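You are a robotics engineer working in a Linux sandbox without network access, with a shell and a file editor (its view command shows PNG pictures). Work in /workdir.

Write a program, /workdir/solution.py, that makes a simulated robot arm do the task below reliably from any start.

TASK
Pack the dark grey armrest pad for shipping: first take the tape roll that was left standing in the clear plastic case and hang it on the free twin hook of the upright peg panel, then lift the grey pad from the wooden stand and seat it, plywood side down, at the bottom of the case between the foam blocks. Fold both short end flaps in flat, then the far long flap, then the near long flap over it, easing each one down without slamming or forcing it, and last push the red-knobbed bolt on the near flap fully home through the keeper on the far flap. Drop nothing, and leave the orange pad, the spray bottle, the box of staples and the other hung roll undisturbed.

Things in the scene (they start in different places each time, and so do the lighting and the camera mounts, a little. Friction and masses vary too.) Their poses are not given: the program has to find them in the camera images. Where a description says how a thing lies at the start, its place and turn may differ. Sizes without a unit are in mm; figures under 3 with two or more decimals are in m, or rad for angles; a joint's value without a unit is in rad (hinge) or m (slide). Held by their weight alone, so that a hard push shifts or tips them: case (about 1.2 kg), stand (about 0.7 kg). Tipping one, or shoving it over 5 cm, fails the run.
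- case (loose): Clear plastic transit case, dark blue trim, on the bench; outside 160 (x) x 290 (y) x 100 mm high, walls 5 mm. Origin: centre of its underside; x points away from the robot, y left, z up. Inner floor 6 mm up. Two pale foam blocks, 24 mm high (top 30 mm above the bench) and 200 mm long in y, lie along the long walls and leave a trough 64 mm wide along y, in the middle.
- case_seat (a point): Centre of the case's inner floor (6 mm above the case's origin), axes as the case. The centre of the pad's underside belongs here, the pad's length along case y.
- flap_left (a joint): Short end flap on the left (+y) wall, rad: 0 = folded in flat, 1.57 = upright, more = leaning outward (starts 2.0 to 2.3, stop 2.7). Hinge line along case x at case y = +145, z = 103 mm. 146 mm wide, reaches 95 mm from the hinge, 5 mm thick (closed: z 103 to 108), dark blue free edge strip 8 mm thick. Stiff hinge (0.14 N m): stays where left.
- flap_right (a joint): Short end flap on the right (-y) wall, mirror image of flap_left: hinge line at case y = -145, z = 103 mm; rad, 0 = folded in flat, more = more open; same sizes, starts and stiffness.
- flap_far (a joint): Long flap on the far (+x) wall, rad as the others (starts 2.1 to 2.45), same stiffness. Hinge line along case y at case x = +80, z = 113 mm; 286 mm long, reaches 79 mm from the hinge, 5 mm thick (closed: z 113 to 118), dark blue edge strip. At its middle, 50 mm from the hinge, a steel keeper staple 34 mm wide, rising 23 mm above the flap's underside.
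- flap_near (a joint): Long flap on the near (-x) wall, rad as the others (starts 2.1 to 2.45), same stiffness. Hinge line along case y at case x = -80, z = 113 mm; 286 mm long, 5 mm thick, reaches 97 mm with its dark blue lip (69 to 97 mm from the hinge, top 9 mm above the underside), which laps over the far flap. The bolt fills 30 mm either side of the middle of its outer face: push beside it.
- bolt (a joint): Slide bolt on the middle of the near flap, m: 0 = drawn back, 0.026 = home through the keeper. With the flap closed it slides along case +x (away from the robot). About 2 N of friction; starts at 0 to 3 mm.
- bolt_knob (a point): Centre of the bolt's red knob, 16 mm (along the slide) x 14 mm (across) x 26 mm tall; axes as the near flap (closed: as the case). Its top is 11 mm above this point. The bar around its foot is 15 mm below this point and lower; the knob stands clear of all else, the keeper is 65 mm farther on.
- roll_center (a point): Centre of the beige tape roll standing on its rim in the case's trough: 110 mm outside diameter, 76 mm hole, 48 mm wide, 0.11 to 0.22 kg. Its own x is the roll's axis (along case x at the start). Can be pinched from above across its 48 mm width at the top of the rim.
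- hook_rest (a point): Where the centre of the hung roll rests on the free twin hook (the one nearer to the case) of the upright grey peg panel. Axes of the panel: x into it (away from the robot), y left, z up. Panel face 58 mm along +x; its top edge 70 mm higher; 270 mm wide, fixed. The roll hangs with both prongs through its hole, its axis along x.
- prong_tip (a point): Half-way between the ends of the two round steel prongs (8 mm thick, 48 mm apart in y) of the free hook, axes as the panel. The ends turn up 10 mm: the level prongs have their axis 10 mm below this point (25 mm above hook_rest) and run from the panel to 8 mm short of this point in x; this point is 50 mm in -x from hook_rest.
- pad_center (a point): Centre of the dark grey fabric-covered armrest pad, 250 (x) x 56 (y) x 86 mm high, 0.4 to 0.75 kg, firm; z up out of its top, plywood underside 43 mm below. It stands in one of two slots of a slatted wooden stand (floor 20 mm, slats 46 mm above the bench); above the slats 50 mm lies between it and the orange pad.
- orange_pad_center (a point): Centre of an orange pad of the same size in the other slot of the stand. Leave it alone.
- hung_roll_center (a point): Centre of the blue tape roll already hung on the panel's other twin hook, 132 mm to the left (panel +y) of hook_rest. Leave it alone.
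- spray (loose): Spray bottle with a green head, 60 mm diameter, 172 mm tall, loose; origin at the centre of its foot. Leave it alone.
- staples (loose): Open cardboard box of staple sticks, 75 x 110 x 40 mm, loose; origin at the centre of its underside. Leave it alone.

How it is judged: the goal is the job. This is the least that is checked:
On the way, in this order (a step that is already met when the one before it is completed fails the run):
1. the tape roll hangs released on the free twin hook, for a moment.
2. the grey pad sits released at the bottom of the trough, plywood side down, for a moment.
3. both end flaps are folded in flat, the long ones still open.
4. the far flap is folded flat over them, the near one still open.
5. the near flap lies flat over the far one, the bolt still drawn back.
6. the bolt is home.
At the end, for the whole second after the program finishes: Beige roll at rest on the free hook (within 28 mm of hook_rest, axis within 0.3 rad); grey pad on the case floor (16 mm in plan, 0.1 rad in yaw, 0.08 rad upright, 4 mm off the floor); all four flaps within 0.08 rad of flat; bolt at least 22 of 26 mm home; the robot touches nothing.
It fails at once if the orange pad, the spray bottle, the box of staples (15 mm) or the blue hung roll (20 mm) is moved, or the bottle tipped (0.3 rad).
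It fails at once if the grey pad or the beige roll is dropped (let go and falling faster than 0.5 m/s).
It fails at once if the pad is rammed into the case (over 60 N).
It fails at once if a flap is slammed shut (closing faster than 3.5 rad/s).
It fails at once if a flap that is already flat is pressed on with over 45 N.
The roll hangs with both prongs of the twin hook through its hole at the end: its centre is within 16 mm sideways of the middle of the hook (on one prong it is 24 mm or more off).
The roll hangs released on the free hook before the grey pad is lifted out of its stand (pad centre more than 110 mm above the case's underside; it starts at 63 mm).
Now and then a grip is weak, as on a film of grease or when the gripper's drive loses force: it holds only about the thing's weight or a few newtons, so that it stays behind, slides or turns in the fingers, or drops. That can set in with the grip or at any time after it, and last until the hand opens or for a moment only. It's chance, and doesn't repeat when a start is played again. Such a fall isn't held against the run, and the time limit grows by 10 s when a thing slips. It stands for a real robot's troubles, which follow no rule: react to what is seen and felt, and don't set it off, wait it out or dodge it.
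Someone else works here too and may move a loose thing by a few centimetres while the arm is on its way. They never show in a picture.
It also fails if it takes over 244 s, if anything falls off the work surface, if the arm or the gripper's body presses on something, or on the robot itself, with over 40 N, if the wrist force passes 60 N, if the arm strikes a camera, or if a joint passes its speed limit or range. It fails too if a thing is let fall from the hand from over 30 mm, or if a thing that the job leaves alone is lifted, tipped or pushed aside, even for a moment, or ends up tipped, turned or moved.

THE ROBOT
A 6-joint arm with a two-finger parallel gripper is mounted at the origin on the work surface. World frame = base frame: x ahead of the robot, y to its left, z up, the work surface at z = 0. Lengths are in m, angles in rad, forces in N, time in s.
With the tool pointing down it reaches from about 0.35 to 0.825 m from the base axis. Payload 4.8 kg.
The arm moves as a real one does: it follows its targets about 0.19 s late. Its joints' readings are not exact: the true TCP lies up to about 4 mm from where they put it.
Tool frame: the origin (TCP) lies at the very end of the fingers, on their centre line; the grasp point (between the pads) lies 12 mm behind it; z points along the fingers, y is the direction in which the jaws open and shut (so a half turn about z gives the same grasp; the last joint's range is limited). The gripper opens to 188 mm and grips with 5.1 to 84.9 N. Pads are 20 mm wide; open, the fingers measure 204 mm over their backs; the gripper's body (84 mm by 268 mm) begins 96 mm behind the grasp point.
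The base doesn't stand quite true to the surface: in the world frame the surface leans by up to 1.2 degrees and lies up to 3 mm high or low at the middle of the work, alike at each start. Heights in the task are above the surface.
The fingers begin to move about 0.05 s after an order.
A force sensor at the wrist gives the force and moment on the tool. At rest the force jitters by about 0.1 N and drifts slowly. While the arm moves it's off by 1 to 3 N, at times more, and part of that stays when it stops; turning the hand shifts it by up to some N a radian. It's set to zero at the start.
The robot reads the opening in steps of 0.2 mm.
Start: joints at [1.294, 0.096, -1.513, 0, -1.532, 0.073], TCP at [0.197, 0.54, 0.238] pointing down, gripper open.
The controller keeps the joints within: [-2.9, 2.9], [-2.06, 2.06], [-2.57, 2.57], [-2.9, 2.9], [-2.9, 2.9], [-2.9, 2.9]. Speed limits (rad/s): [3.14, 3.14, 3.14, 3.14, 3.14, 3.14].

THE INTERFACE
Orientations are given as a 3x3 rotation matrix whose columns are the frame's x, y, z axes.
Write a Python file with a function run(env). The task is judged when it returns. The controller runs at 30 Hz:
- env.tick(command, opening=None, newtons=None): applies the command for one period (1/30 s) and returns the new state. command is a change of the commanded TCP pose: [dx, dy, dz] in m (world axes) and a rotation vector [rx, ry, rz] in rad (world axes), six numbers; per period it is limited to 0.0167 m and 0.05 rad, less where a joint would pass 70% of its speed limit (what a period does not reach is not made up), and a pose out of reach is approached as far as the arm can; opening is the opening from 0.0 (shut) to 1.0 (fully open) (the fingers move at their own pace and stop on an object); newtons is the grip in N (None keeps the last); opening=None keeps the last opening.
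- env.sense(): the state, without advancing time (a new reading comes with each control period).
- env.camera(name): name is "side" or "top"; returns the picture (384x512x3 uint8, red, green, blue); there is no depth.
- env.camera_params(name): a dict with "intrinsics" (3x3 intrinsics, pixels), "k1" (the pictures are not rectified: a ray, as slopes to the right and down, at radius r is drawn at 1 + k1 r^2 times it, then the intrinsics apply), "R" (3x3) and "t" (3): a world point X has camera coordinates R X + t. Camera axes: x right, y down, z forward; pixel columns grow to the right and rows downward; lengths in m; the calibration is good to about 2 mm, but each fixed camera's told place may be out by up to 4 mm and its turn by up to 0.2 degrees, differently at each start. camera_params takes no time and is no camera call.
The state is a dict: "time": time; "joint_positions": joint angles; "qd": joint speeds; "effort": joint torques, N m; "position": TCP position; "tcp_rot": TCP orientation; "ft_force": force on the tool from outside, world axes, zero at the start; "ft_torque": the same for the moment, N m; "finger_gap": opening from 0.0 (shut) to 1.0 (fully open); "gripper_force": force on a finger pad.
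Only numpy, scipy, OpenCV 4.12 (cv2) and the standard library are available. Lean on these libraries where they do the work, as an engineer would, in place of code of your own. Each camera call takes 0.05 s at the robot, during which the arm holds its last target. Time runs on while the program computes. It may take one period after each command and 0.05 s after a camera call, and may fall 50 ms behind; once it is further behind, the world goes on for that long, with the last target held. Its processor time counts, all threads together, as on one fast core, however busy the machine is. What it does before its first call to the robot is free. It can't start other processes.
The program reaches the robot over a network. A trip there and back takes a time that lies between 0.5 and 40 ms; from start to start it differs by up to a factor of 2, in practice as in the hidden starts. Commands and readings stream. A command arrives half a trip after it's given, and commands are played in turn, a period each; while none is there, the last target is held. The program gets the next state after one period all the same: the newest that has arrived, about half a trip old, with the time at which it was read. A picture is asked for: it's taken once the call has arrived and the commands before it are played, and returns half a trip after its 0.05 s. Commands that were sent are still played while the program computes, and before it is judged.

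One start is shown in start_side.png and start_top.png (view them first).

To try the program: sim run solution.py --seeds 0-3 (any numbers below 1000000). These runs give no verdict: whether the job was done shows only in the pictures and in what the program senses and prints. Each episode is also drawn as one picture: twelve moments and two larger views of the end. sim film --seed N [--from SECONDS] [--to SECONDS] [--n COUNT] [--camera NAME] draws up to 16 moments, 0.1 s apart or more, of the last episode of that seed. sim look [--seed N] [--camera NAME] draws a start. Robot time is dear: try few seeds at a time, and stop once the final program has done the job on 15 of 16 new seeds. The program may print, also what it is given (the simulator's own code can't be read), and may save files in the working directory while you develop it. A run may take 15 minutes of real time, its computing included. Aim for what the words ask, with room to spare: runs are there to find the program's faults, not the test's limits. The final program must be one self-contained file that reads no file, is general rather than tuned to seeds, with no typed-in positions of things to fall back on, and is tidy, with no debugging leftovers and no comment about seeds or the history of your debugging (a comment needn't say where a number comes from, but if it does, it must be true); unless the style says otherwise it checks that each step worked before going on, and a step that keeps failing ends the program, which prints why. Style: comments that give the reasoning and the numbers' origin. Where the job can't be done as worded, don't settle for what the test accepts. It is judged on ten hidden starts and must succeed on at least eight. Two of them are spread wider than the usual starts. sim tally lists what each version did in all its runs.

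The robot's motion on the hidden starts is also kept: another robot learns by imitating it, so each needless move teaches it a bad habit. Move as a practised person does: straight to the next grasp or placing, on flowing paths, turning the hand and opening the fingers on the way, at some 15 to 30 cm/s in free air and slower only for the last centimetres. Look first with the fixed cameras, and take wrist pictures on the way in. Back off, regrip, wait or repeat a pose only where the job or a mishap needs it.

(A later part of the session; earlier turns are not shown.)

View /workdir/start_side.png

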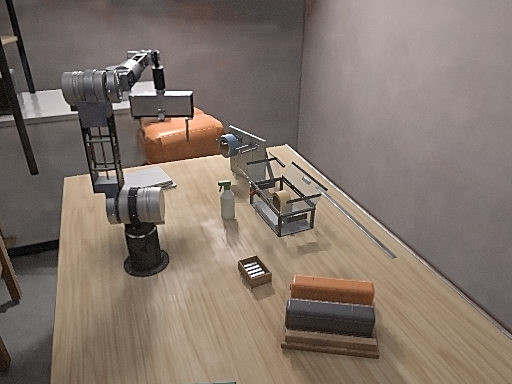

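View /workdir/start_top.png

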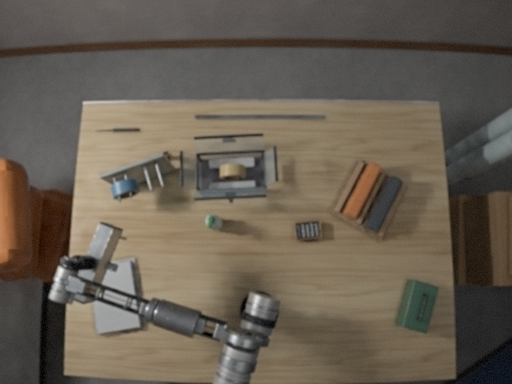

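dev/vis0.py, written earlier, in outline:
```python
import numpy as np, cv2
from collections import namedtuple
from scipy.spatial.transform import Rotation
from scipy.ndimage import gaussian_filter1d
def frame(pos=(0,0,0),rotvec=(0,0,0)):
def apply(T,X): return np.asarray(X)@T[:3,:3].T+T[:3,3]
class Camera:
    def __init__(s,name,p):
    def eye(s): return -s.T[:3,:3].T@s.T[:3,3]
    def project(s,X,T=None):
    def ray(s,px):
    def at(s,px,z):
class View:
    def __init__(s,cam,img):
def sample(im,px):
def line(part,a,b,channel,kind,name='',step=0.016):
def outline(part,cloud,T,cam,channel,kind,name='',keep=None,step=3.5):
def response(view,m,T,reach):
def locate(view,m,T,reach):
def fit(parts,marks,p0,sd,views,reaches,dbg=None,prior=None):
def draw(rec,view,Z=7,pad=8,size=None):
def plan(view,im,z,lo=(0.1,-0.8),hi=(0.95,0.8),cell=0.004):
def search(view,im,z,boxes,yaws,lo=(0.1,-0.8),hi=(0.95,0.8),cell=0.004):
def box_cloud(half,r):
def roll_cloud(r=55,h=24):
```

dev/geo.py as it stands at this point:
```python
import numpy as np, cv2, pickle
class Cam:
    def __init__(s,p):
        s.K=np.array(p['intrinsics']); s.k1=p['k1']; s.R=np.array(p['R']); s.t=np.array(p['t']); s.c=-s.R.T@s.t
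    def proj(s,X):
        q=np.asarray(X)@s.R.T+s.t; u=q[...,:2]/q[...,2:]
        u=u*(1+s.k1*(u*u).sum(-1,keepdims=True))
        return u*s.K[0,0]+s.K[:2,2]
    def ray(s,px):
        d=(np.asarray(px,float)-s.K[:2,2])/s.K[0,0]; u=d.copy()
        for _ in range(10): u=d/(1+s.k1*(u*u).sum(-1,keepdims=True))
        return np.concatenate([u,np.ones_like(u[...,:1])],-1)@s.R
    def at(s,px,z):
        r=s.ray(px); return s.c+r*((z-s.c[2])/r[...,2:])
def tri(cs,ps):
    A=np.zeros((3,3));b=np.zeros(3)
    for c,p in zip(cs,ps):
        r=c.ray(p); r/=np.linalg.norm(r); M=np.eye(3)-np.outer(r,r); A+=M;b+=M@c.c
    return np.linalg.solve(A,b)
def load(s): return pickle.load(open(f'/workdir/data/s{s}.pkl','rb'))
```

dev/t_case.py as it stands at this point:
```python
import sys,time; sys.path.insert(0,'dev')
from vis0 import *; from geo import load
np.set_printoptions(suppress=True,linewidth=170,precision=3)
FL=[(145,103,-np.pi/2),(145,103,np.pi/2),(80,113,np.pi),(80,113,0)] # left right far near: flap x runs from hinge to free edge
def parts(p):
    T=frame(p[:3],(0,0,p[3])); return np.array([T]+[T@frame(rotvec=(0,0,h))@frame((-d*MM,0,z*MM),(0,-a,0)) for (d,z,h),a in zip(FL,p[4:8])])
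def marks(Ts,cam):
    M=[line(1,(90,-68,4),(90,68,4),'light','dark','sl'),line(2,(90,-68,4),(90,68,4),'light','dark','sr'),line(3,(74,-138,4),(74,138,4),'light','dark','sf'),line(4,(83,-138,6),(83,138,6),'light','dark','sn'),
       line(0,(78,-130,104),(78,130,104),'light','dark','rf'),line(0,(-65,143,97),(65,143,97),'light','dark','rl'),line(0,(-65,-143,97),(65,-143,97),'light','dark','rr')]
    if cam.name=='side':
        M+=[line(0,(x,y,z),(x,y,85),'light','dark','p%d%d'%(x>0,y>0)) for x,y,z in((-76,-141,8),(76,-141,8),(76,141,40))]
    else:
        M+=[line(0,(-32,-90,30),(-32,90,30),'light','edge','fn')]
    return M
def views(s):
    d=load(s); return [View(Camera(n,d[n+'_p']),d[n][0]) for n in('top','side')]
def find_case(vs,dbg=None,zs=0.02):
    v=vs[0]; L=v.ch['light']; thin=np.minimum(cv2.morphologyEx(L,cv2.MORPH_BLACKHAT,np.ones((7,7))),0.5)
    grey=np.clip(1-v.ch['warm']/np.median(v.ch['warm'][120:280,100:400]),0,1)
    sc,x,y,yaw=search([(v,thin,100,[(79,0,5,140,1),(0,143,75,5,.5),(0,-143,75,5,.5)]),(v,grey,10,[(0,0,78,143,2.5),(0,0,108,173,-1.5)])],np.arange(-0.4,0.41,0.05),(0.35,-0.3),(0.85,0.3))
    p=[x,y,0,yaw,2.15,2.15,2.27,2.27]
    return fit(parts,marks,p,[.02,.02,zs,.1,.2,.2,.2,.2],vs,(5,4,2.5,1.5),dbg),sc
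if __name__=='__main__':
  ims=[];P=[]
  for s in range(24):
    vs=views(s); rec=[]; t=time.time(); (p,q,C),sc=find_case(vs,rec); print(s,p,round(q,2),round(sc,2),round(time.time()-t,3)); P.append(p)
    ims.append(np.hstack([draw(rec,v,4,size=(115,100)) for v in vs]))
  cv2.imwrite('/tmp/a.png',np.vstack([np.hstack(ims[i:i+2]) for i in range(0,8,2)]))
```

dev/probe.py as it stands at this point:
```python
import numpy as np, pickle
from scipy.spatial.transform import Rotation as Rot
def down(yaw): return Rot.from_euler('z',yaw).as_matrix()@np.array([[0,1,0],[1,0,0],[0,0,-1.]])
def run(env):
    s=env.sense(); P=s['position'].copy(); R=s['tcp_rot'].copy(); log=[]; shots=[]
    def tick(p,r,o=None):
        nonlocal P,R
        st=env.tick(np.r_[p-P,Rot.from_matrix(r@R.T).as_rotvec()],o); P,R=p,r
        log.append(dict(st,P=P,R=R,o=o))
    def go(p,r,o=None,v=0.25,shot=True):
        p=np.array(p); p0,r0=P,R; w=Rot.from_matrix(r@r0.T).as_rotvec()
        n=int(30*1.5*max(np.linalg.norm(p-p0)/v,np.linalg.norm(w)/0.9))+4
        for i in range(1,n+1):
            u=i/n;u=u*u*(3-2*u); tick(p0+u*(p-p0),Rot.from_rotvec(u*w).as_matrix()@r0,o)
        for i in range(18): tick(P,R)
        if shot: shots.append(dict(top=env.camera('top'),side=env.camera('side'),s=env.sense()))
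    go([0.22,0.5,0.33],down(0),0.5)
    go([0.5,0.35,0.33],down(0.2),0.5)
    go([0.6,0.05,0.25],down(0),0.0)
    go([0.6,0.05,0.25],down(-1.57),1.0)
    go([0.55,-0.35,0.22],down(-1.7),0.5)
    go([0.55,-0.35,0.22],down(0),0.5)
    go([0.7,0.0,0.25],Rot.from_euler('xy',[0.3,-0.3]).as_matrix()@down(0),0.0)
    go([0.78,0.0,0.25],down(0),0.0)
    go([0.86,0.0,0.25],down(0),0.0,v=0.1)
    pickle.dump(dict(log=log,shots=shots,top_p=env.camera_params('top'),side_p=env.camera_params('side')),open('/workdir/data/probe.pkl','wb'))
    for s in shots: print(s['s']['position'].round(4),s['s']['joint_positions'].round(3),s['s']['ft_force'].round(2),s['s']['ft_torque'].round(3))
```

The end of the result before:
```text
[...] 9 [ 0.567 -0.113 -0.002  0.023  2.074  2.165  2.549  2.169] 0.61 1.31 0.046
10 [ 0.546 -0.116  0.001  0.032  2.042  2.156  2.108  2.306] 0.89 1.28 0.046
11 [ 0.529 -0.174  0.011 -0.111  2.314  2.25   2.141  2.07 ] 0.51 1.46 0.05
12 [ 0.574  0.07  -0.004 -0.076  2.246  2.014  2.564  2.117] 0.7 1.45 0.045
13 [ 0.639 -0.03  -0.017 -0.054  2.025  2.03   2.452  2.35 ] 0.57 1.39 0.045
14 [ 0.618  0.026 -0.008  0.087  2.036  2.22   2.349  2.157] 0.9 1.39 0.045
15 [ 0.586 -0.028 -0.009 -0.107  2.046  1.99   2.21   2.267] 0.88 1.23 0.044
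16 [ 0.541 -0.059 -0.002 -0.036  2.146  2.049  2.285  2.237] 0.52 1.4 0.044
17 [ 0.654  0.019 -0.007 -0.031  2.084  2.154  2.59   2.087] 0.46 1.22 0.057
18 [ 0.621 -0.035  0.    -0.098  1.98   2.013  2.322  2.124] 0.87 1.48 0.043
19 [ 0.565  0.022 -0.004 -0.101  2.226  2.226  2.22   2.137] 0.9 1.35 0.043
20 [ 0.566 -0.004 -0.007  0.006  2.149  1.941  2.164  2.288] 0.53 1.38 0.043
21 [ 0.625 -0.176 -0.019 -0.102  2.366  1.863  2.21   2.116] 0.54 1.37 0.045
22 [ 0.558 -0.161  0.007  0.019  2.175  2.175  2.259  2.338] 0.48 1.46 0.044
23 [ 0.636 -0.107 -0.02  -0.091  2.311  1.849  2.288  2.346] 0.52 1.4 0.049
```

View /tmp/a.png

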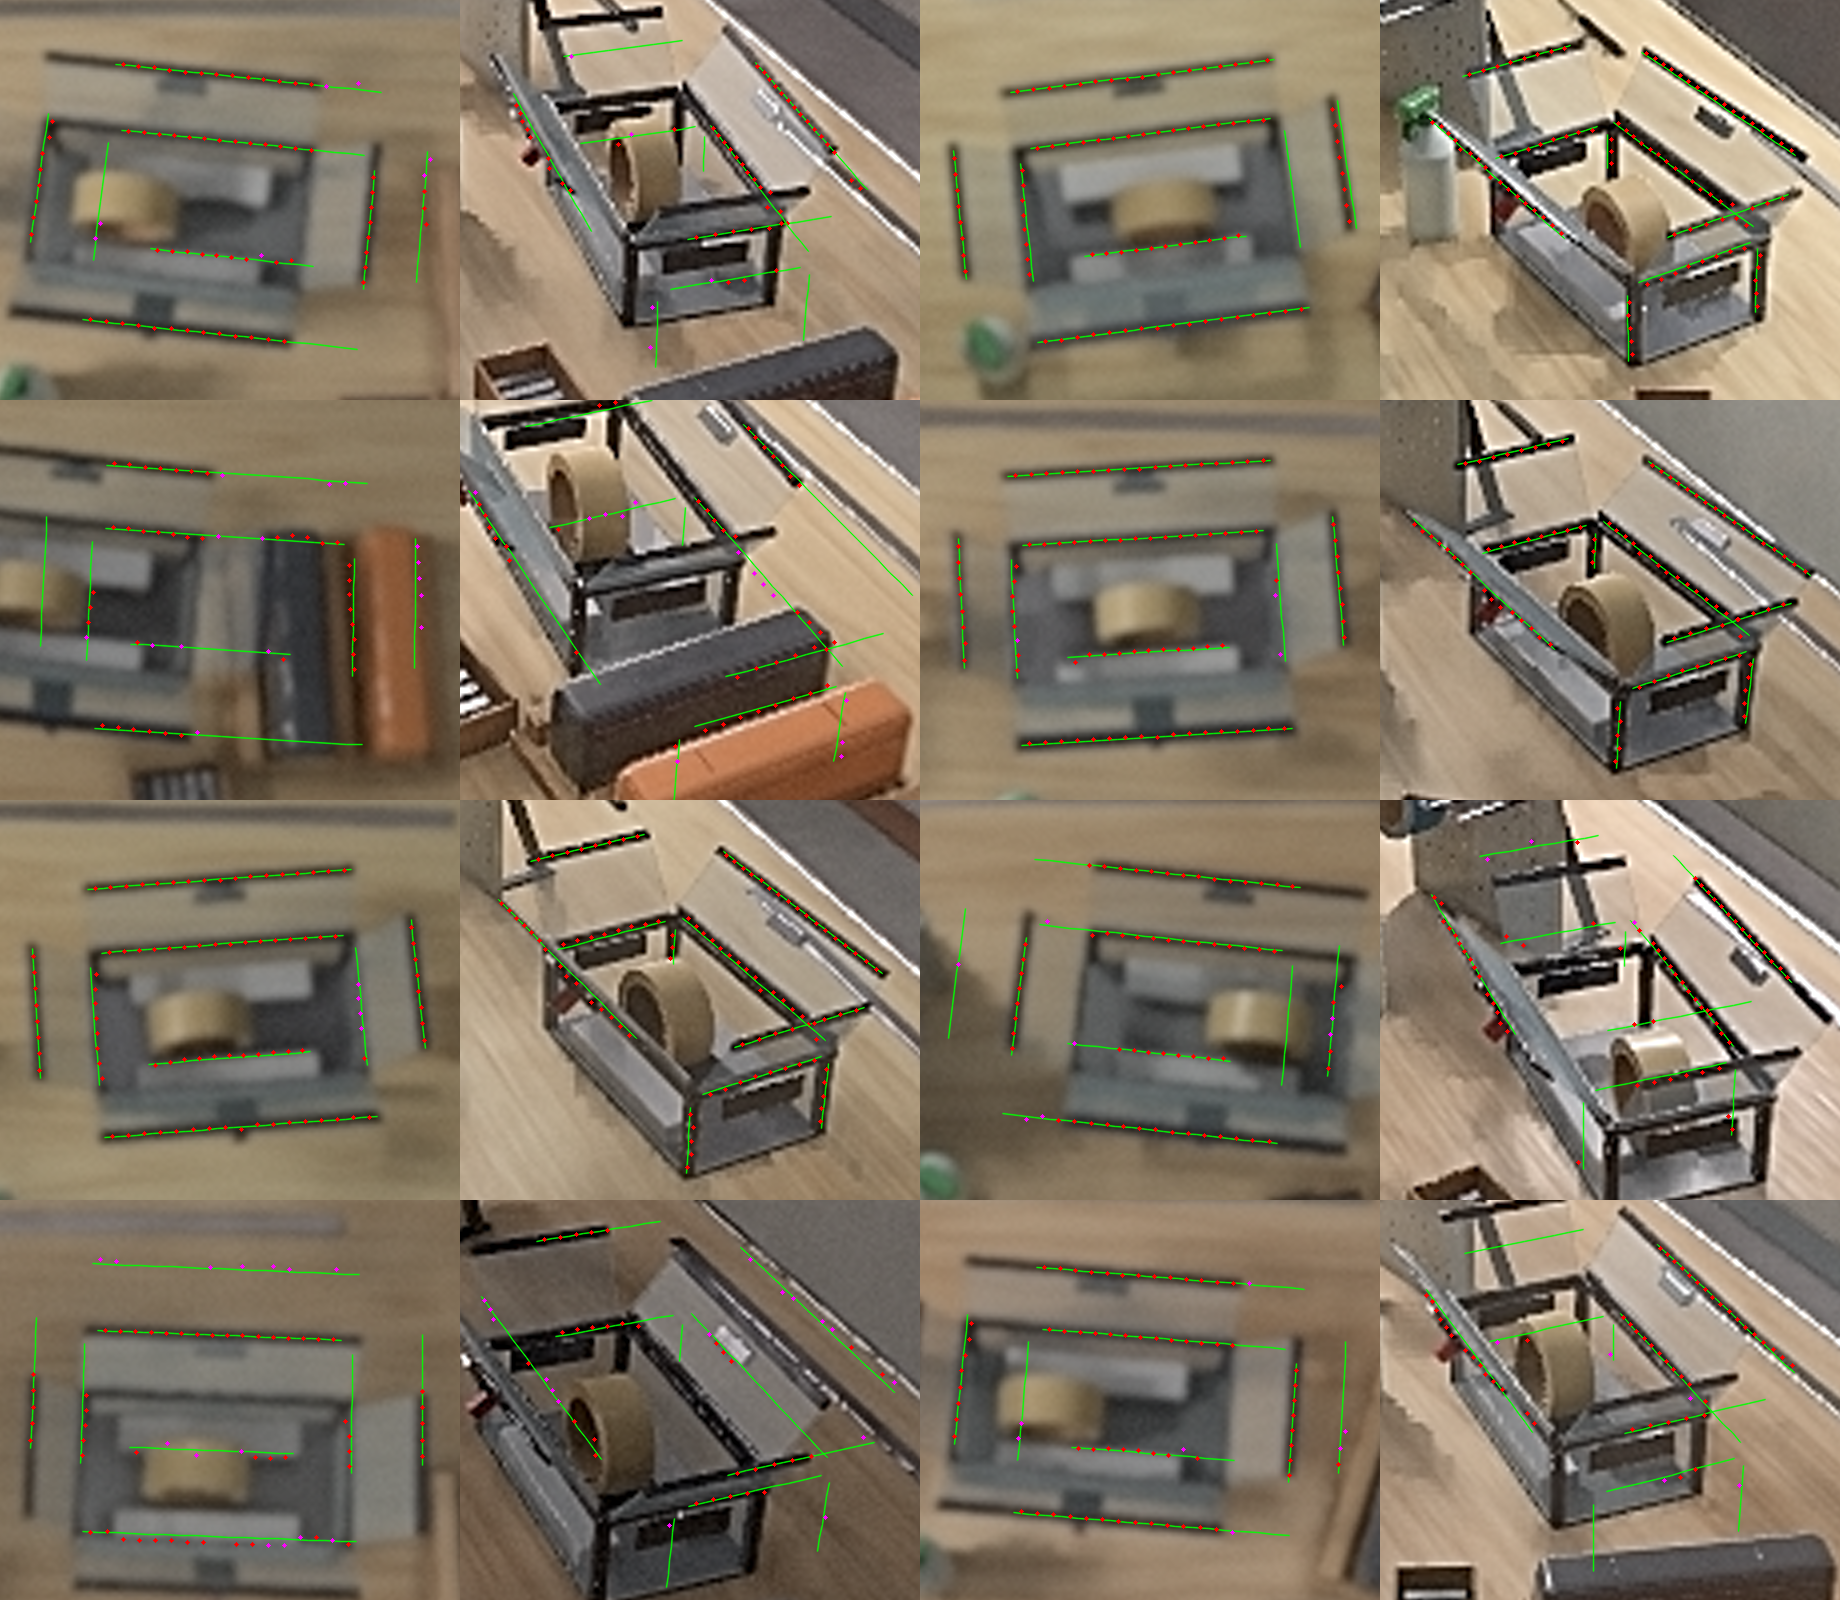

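```bash
cd /workdir; cat >> dev/vis0.py <<'E'
def row(a,b,n): return np.linspace(a,b,n)
def search(cues,yaws,lo=(0.1,-0.8),hi=(0.95,0.8),cell=0.005):
    n=int(max(np.hypot(*np.transpose(c[3])).max() for c in cues)*MM/cell)+2
    x,y=(np.arange(lo[i]-n*cell,hi[i]+(n+1)*cell,cell,dtype=np.float32) for i in(0,1)); h,w=len(x)-2*n,len(y)-2*n
    maps=[sample(im,v.cam.project(np.stack(np.broadcast_arrays(x[:,None],y[None],z*MM),-1)))*(wt/len(pts)) for v,im,z,pts,wt in cues]
    best=(-np.inf,)
    for yaw in yaws:
        S=np.zeros((h,w),np.float32); R=frame(rotvec=(0,0,yaw))[:2,:2]
        for M,c in zip(maps,cues):
            for i,j in np.rint(c[3]@R.T*MM/cell).astype(int)+n: S+=M[i:i+h,j:j+w]
        _,sc,_,(j,i)=cv2.minMaxLoc(S)
        best=max(best,(sc,float(x[i+n]),float(y[j+n]),yaw))
    return best
E
python3 - <<'E'
s=open('/workdir/dev/t_case.py').read()
a=s.index("    v=vs[0]; L="); b=s.index("    p=[x,y")
s=s[:a]+"""    top,side=vs
    tt,ts=[cv2.GaussianBlur(np.minimum(cv2.morphologyEx(v.ch['light'],cv2.MORPH_BLACKHAT,np.ones((7,7))),0.4),(0,0),0.8) for v in vs]
    grey=np.clip(1-top.ch['warm']/np.median(top.ch['warm'][120:280,100:400]),0,0.7)
    rim=np.vstack([row((78,-130),(78,130),10),row((-65,143),(65,143),6),row((-65,-143),(65,-143),6)])
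    strips=np.vstack([row((126,-135),(126,135),8),row((-135,-135),(-135,135),8),row((-65,195),(65,195),6),row((-65,-195),(65,-195),6)])
    posts=np.array([(-76,-141),(76,-141),(76,141)])
    floor=np.vstack([row((x,-130),(x,130),8) for x in(-60,60)])
    cues=[(top,tt,100,rim,1),(side,ts,100,rim,1),(top,cv2.dilate(tt,np.ones((7,7))),178,strips,2),(side,ts,30,posts,.5),(side,ts,65,posts,.5),(top,grey,10,floor,1)]
    sc,x,y,yaw=search(cues,np.arange(-0.4,0.41,0.04),(0.35,-0.3),(0.85,0.3))
"""+s[b:]
open('/workdir/dev/t_case.py','w').write(s)
E
python3 dev/t_case.py
cat > dev/t_hand.py <<'E'
import sys,time,pickle; sys.path.insert(0,'dev')
from vis0 import *; from geo import load
d=pickle.load(open('data/probe.pkl','rb'))
ims=[]
for k in (2,4,5,7):
  sh=d['shots'][k]; T=np.eye(4); T[:3,:3]=sh['s']['tcp_rot']; T[:3,3]=sh['s']['position']; r=[]
  for n in('top','side'):
    v=View(Camera(n,d[n+'_p']),sh[n]); c=v.cam.project(apply(T,[0,0,-0.12])).astype(int); lo=c-[55,50]; Z=8
    im=cv2.warpAffine(np.ascontiguousarray(v.img[:,:,::-1]),np.array([[Z,0,-lo[0]*Z],[0,Z,-lo[1]*Z]],float),(110*Z,100*Z),flags=cv2.INTER_CUBIC)
    g=sh['s']['finger_gap']*94
    for x in(-42,42):
      for y in(-134,134):
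        for z in(-108,-200): cv2.circle(im,tuple(((v.cam.project(apply(T,np.array([x,y,z])*MM))-lo)*Z).astype(int).tolist()),3,(0,255,0),-1)
    for x in(-10,10):
      for y in(-g-8,-g,g,g+8): cv2.circle(im,tuple(((v.cam.project(apply(T,np.array([x,y,0])*MM))-lo)*Z).astype(int).tolist()),2,(0,0,255),-1)
    r.append(im)
  ims.append(np.hstack(r))
cv2.imwrite('/tmp/b.png',np.vstack(ims[:2])); cv2.imwrite('/tmp/c.png',np.vstack(ims[2:]))
E
python3 dev/t_hand.py
```

View /tmp/b.png

View /tmp/c.png

```text
0 [ 0.604  0.078 -0.009 -0.117  2.226  2.239  2.264  2.269] 0.8 2.29 0.05
1 [ 0.566  0.077 -0.007  0.108  2.277  2.135  2.097  2.315] 0.84 2.3 0.049
2 [ 0.568 -0.092 -0.002 -0.099  2.133  2.213  2.272  2.387] 0.74 2.29 0.056
3 [ 0.615  0.013 -0.007  0.085  2.061  2.111  2.428  2.433] 0.89 2.28 0.05
4 [ 0.591 -0.036 -0.003  0.09   2.157  2.079  2.26   2.193] 0.84 2.33 0.049
5 [ 0.57  -0.07  -0.001 -0.117  2.228  2.086  2.265  2.263] 0.87 2.41 0.049
6 [ 0.55  -0.145  0.    -0.026  2.088  2.218  2.222  2.204] 0.92 2.31 0.051
7 [ 0.577  0.017 -0.005 -0.064  1.932  2.206  2.164  2.162] 0.75 2.32 0.05
8 [ 0.603 -0.049 -0.009 -0.013  2.093  2.059  2.414  2.434] 0.91 2.28 0.05
9 [ 0.582 -0.092 -0.021  0.023  1.824  2.165  2.258  2.352] 0.68 2.19 0.05
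10 [ 0.546 -0.116  0.001  0.032  2.041  2.156  2.108  2.306] 0.89 2.36 0.052
11 [ 0.542 -0.106  0.003 -0.111  2.044  2.231  2.092  2.132] 0.8 2.28 0.05
12 [ 0.578  0.076 -0.008 -0.076  2.16   2.009  2.495  2.295] 0.62 2.35 0.049
13 [ 0.636  0.024 -0.007 -0.06   2.073  2.001  2.595  2.284] 0.76 2.27 0.053
14 [ 0.618  0.026 -0.008  0.087  2.036  2.22   2.349  2.157] 0.9 2.28 0.05
15 [ 0.586 -0.028 -0.009 -0.107  2.047  1.989  2.21   2.267] 0.88 2.28 0.052
16 [ 0.537 -0.126 -0.001 -0.033  2.252  2.241  2.295  2.224] 0.89 2.39 0.051
17 [ 0.583  0.019 -0.004 -0.031  2.116  2.152  2.233  2.339] 0.75 2.27 0.049
18 [ 0.621 -0.035  0.    -0.098  1.98   2.013  2.322  2.125] 0.87 2.29 0.05
19 [ 0.565  0.022 -0.004 -0.101  2.226  2.226  2.22   2.137] 0.9 2.34 0.049
20 [ 0.565 -0.056 -0.005  0.006  2.043  2.182  2.162  2.286] 0.9 2.37 0.05
21 [ 0.629 -0.103 -0.013 -0.101  2.047  2.159  2.238  2.093] 0.87 2.13 0.05
22 [ 0.558 -0.1   -0.002  0.034  2.008  2.03   2.282  2.327] 0.85 2.34 0.05
23 [ 0.632 -0.034 -0.008 -0.087  2.11   2.177  2.492  2.335] 0.68 2.22 0.049
```

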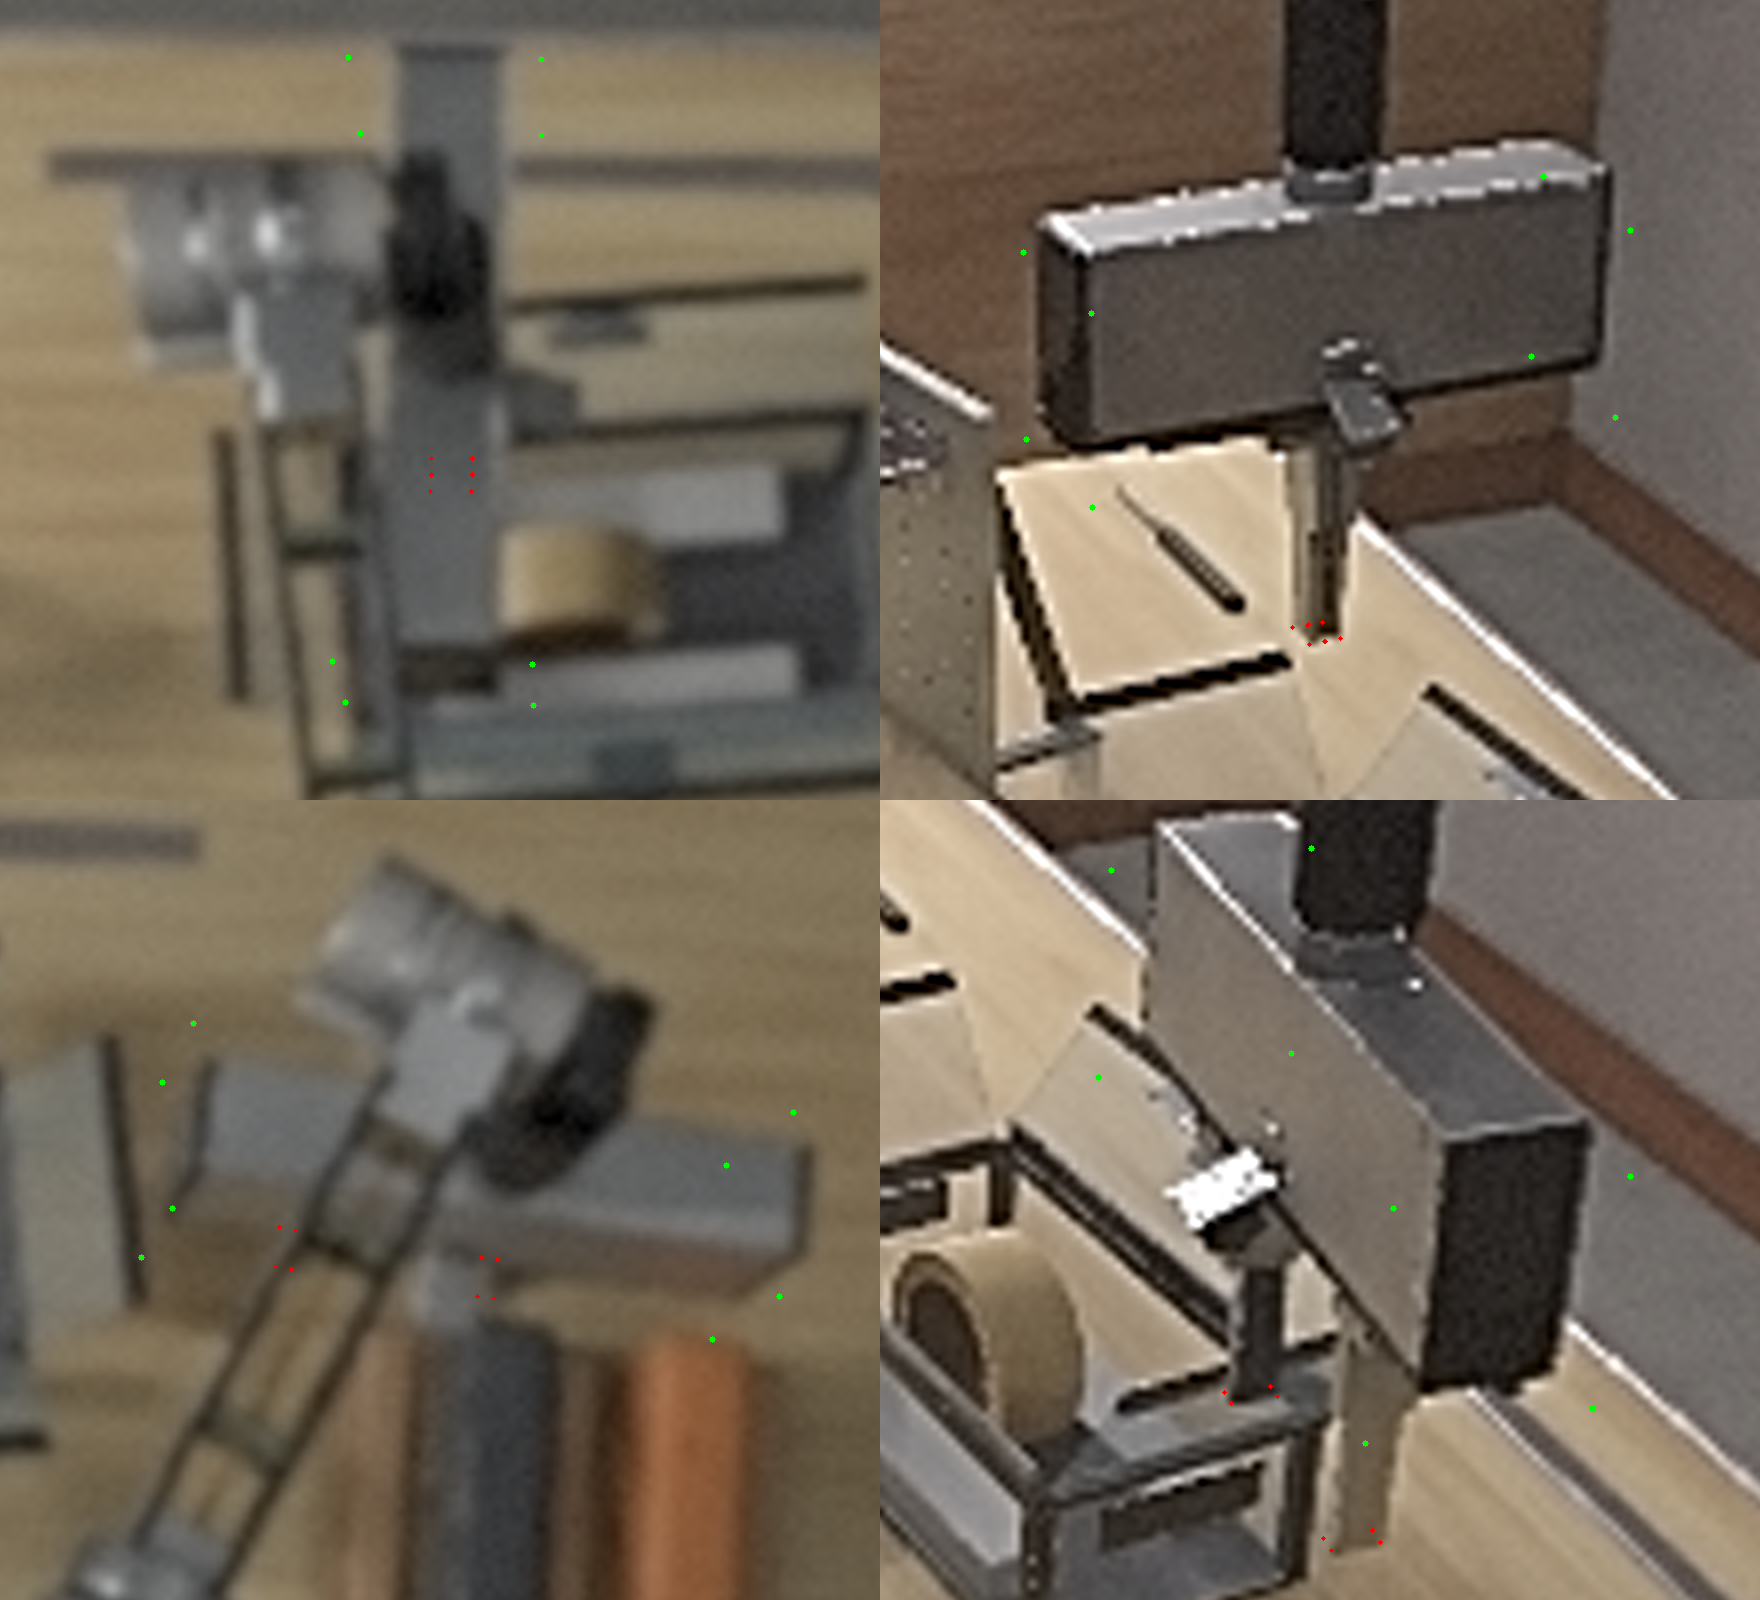

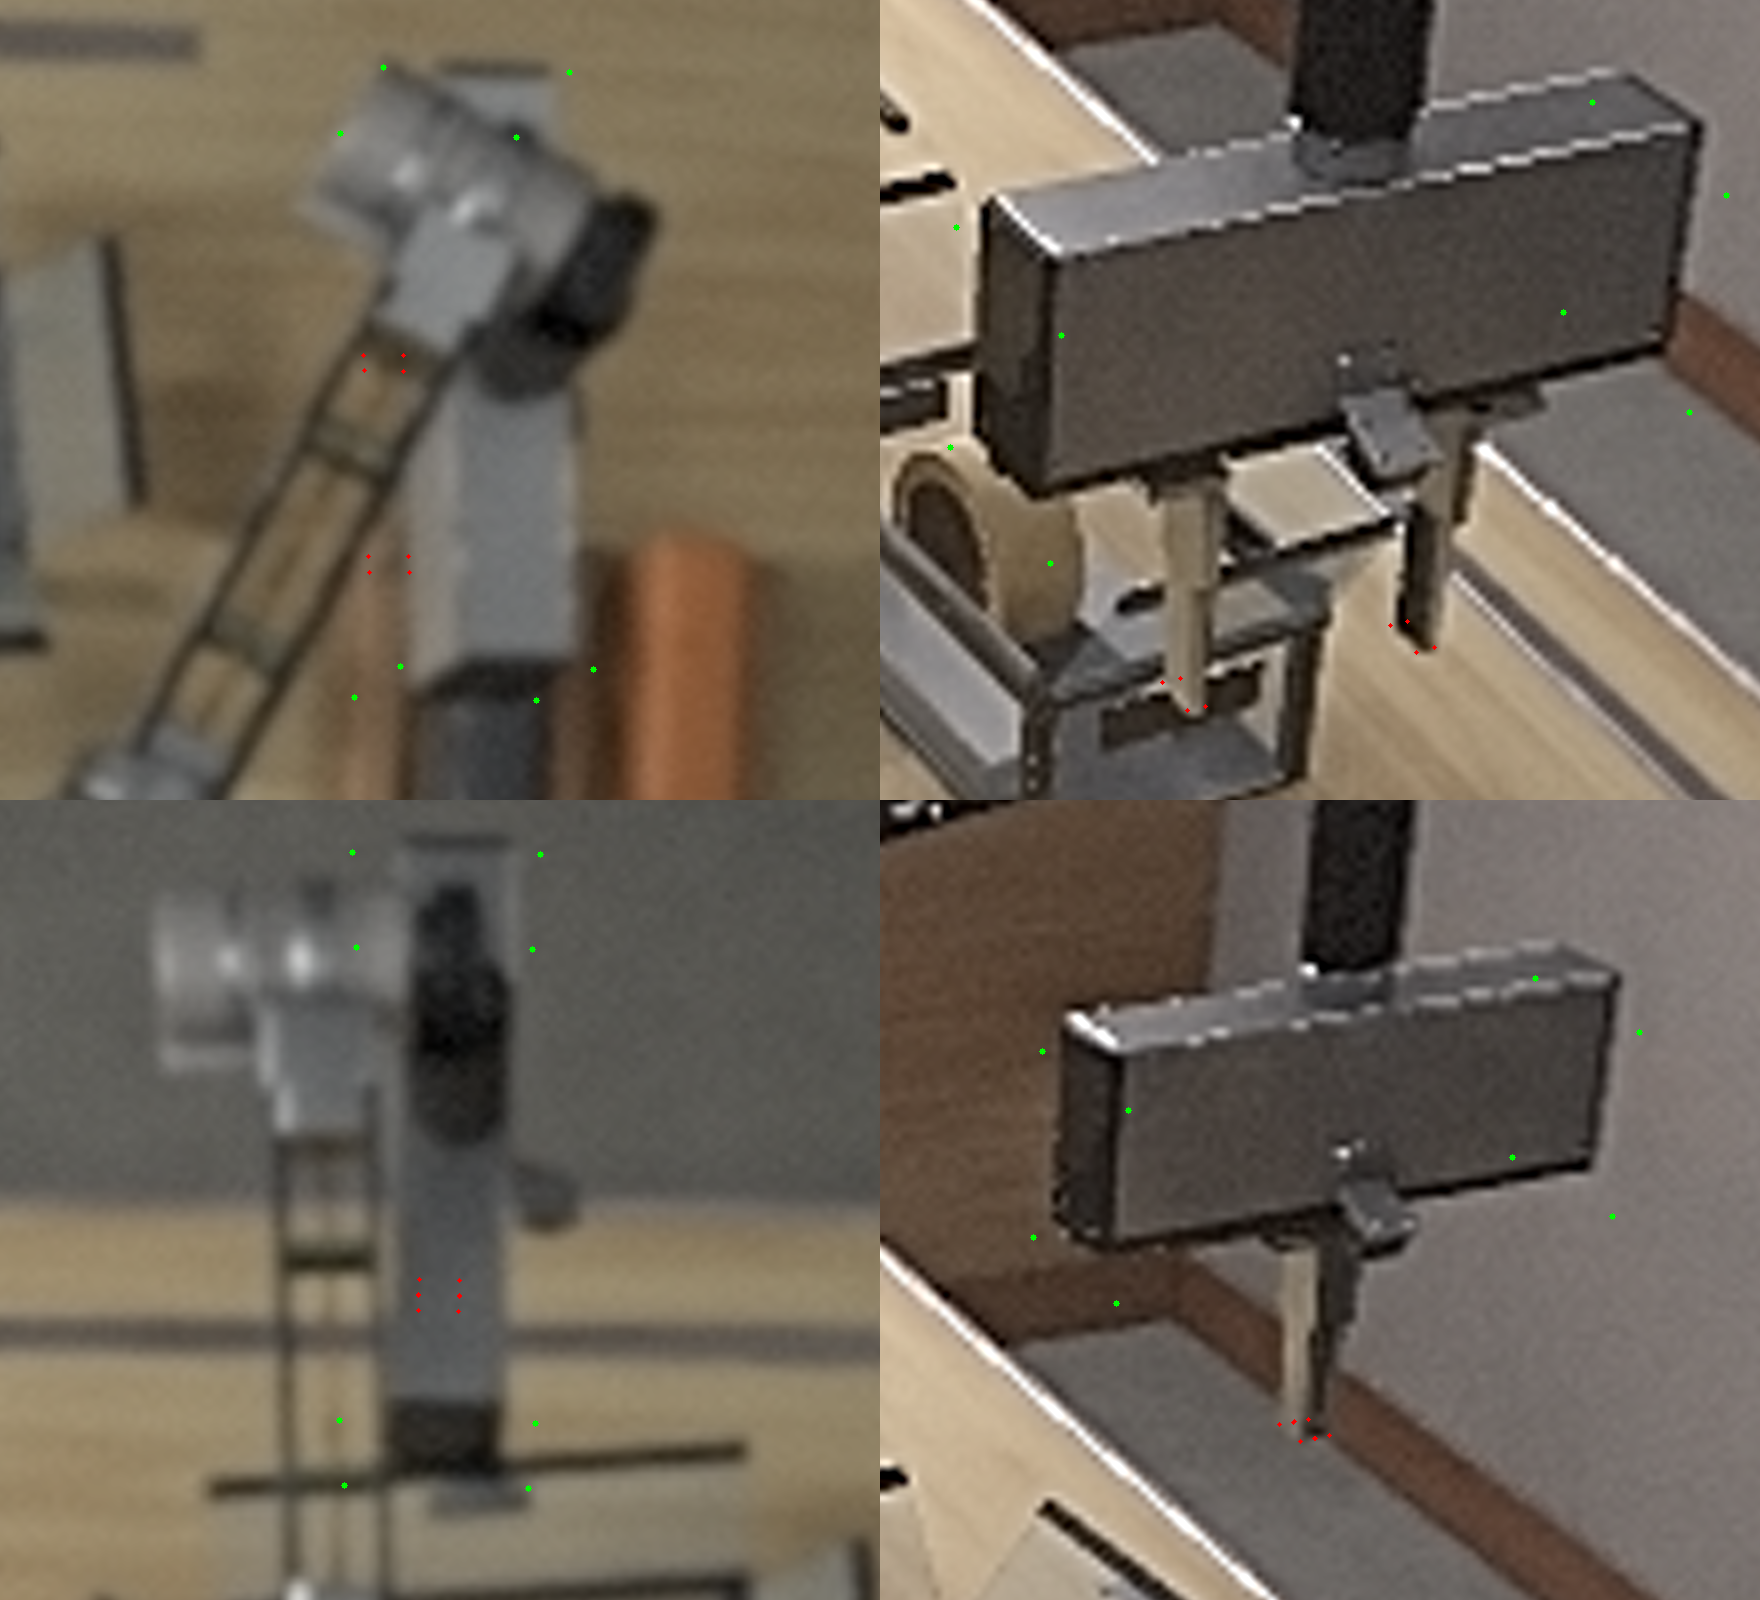

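```bash
cd /workdir; cat >> dev/vis0.py <<'E'
LINKS=[((0,0,.2438),(0,0,1)),((0,.0108,0),(0,1,0)),((0,0,.3863),(0,-1,0)),((0,0,.5368),(0,0,1)),((0,0,0),(0,-1,0)),((0,-.0526,0),(0,0,1))]
def links(q):
    T=np.eye(4); out=[]
    for (t,ax),a in zip(LINKS,q): T=T@frame(t,np.array(ax)*a); out.append(T)
    return out+[T@frame((0,0,.3692),(0,0,np.pi))]
def hide(view,X,r=0):
    for_px=view.cam.project(X); z=apply(view.cam.T,X)[:,2].min(); hull=cv2.convexHull(np.rint(for_px).astype(np.int32))
    cv2.fillConvexPoly(view.hidden,hull,1); cv2.polylines(view.hidden,[hull],True,1,int(2*r*MM*view.cam.f[0]/z)+3)
def hide_arm(view,q):
    L=[np.linalg.inv(BENCH)@T for T in links(q)]
    for i,pts,r in((1,[(0,-110,0),(0,110,0)],75),(1,[(0,50,0),(0,50,386)],65),(2,[(0,-20,0),(0,120,0)],70),(3,[(0,0,-537),(0,0,-250)],42),(3,[(0,0,-250),(0,0,0)],27),(4,[(0,-45,0),(0,35,0)],40),(5,[(0,0,0),(0,0,135)],26)):
        hide(view,apply(L[i],np.array(pts)*MM),r)
    return L[-1]
E
cat > dev/t_hand2.py <<'E'
import sys,time,pickle; sys.path.insert(0,'dev')
from vis0 import *; from geo import load
np.set_printoptions(suppress=True,linewidth=170,precision=4)
import itertools
# every edge of the housing is its own part, so that its size can be fitted
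E=[(ax,i,j) for ax in range(3) for i in(-1,1) for j in(-1,1)]
def mk(T):
    def parts(p):
        out=[]
        for ax,i,j in E:
            s=np.insert([i,j],ax,0); out.append(frame(p[:3])@T@frame(s*p[3:6]))
        return np.array(out)
    def marks(Ts,cam):
        M=[]; c=np.array([0,0,-175.]); h=np.array([24,132,47.]); eye=apply(np.linalg.inv(T),cam.eye)/MM-c
        for k,(ax,i,j) in enumerate(E):
            s=np.insert([i,j],ax,0); vis=(s*eye>h).sum()
            if vis==0 or (vis==2 and ax==1): continue
            e=np.eye(3)[ax]*(h[ax]-4)
            if ax==1 and j==1: M+=[line(k,c+s*h+e*a,c+s*h+e*b,'lin','edge',step=0.012) for a,b in((-1,-.45),(.45,1))]
            else: M.append(line(k,c+s*h-e,c+s*h+e,'lin','edge',step=0.012))
        return M
    return parts,marks
if __name__=='__main__':
  d=pickle.load(open('data/probe.pkl','rb')); ims=[]
  items=[(d,sh,sh['s']) for sh in d['shots']]+[(x,{n:x[n][0] for n in('top','side')},x['s']) for x in map(load,range(24))]
  P=[]
  for k,(dd,sh,st) in enumerate(items):
    vs=[View(Camera(n,dd[n+'_p']),sh[n]) for n in('top','side')]
    for v in vs: T=hide_arm(v,st['joint_positions'])
    assert np.abs(T[:3,3]-st['position']).max()<3e-4 and np.abs(T[:3,:3]-st['tcp_rot']).max()<1e-4
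    parts,marks=mk(T); rec=[]
    p,q,C=fit(parts,marks,np.zeros(6),[.01]*3+[.003]*3,vs,(3,2,1.5,1.2),rec); print(k,(p*1e3).round(1),round(q,2)); P.append(p)
    for v in vs: v.img=(v.img*(1-0.3*v.hidden[...,None]*np.array([0,1,1]))).astype(np.uint8)
    ims.append(np.hstack([draw(rec,v,4,size=(110,100)) for v in vs]))
  P=np.array(P)*1e3; print(np.median(P[:9],0),np.median(P[9:],0),P[9:].std(0))
  cv2.imwrite('/tmp/a.png',np.vstack([np.hstack([ims[i],ims[j]]) for i,j in((1,2),(4,5),(7,9),(10,11))]))
E
python3 dev/t_hand2.py
```

View /tmp/a.png

```text
0 [ 0.4 -3.3  3.1 -1.2  0.8  2.3] 0.48
1 [ 0.9 -0.7  1.6  2.5 -0.5  1.4] 0.5
2 [-1.4 -1.6 -0.   1.5  1.3  1.2] 0.51
3 [-2.3 -3.6  4.9  1.1  1.5 -1.9] 0.56
4 [-3.9 -6.8  1.3  1.7 -1.1  1.9] 0.59
5 [-2.2 -4.   0.4  0.8  1.   1.5] 0.59
6 [-5.6 -8.5  4.1  1.6  0.3  2.1] 0.54
7 [-2.8 -3.4  0.   0.1  1.7  1.4] 0.51
8 [-3.3 -2.8 -1.2  0.1  1.2  0.7] 0.41
9 [ 2.4  5.2 -0.2 -0.2 -1.5  2.9] 0.49
10 [-0.4  8.3 -7.3  2.7  1.9  1.5] 0.46
11 [ 2.5  0.8  1.7 -1.9 -1.8  2.6] 0.56
12 [ 3.1  2.9 -6.1  1.8  2.5  3.2] 0.55
13 [ 0.9 -3.   3.1 -1.2  1.2  2.6] 0.55
14 [ 2.7  3.4 -7.2  1.4  2.2 -2.6] 0.54
15 [ 1.  -1.7  0.   0.8 -0.4  2. ] 0.49
16 [ 0.  -1.4  1.5 -0.1  2.3  3. ] 0.54
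17 [ 3.4  2.7 -4.8  1.   2.1  3.1] 0.57
18 [ 3.4  4.6 -0.1  0.1 -1.9  2.8] 0.54
19 [ 3.4 -1.5 -4.1 -1.5  1.9 -4.5] 0.45
20 [-3.8  0.5 -4.9 -0.   2.  -3.8] 0.56
21 [-0.1  4.7 -1.9  1.2 -1.6  1.5] 0.46
22 [ 0.3  4.5 -0.3  0.5 -1.   2.9] 0.48
23 [-1.5  5.8 -4.1  0.7  2.5  3. ] 0.52
24 [ 1.1  2.9 -1.4  0.5  2.1  2.3] 0.54
25 [-2.7 -1.3 -1.1  0.4 -1.5  1.8] 0.58
26 [-1.4  6.1 -2.2  0.5  1.7  2.8] 0.53
27 [ 2.8  3.6 -5.1  0.8  1.9 -2.5] 0.5
28 [2.5 2.2 5.  0.2 1.6 0.1] 0.51
29 [ 0.7  0.9 -3.9  1.9  2.2  2.9] 0.51
30 [ 1.6 11.4 -5.7  0.3 -0.7  3. ] 0.54
31 [ 2.5  0.1 -0.9  0.9  2.2  0.6] 0.44
32 [-1.   1.4 -2.5 -0.  -1.7  3.2] 0.58
[-2.3381 -3.3709  1.3291  1.0516  0.9536  1.4419] [ 1.0846  2.7847 -2.007   0.4908  1.7986  2.6344] [1.9927 3.3352 3.1605 1.0108 1.6752 2.3049]
```

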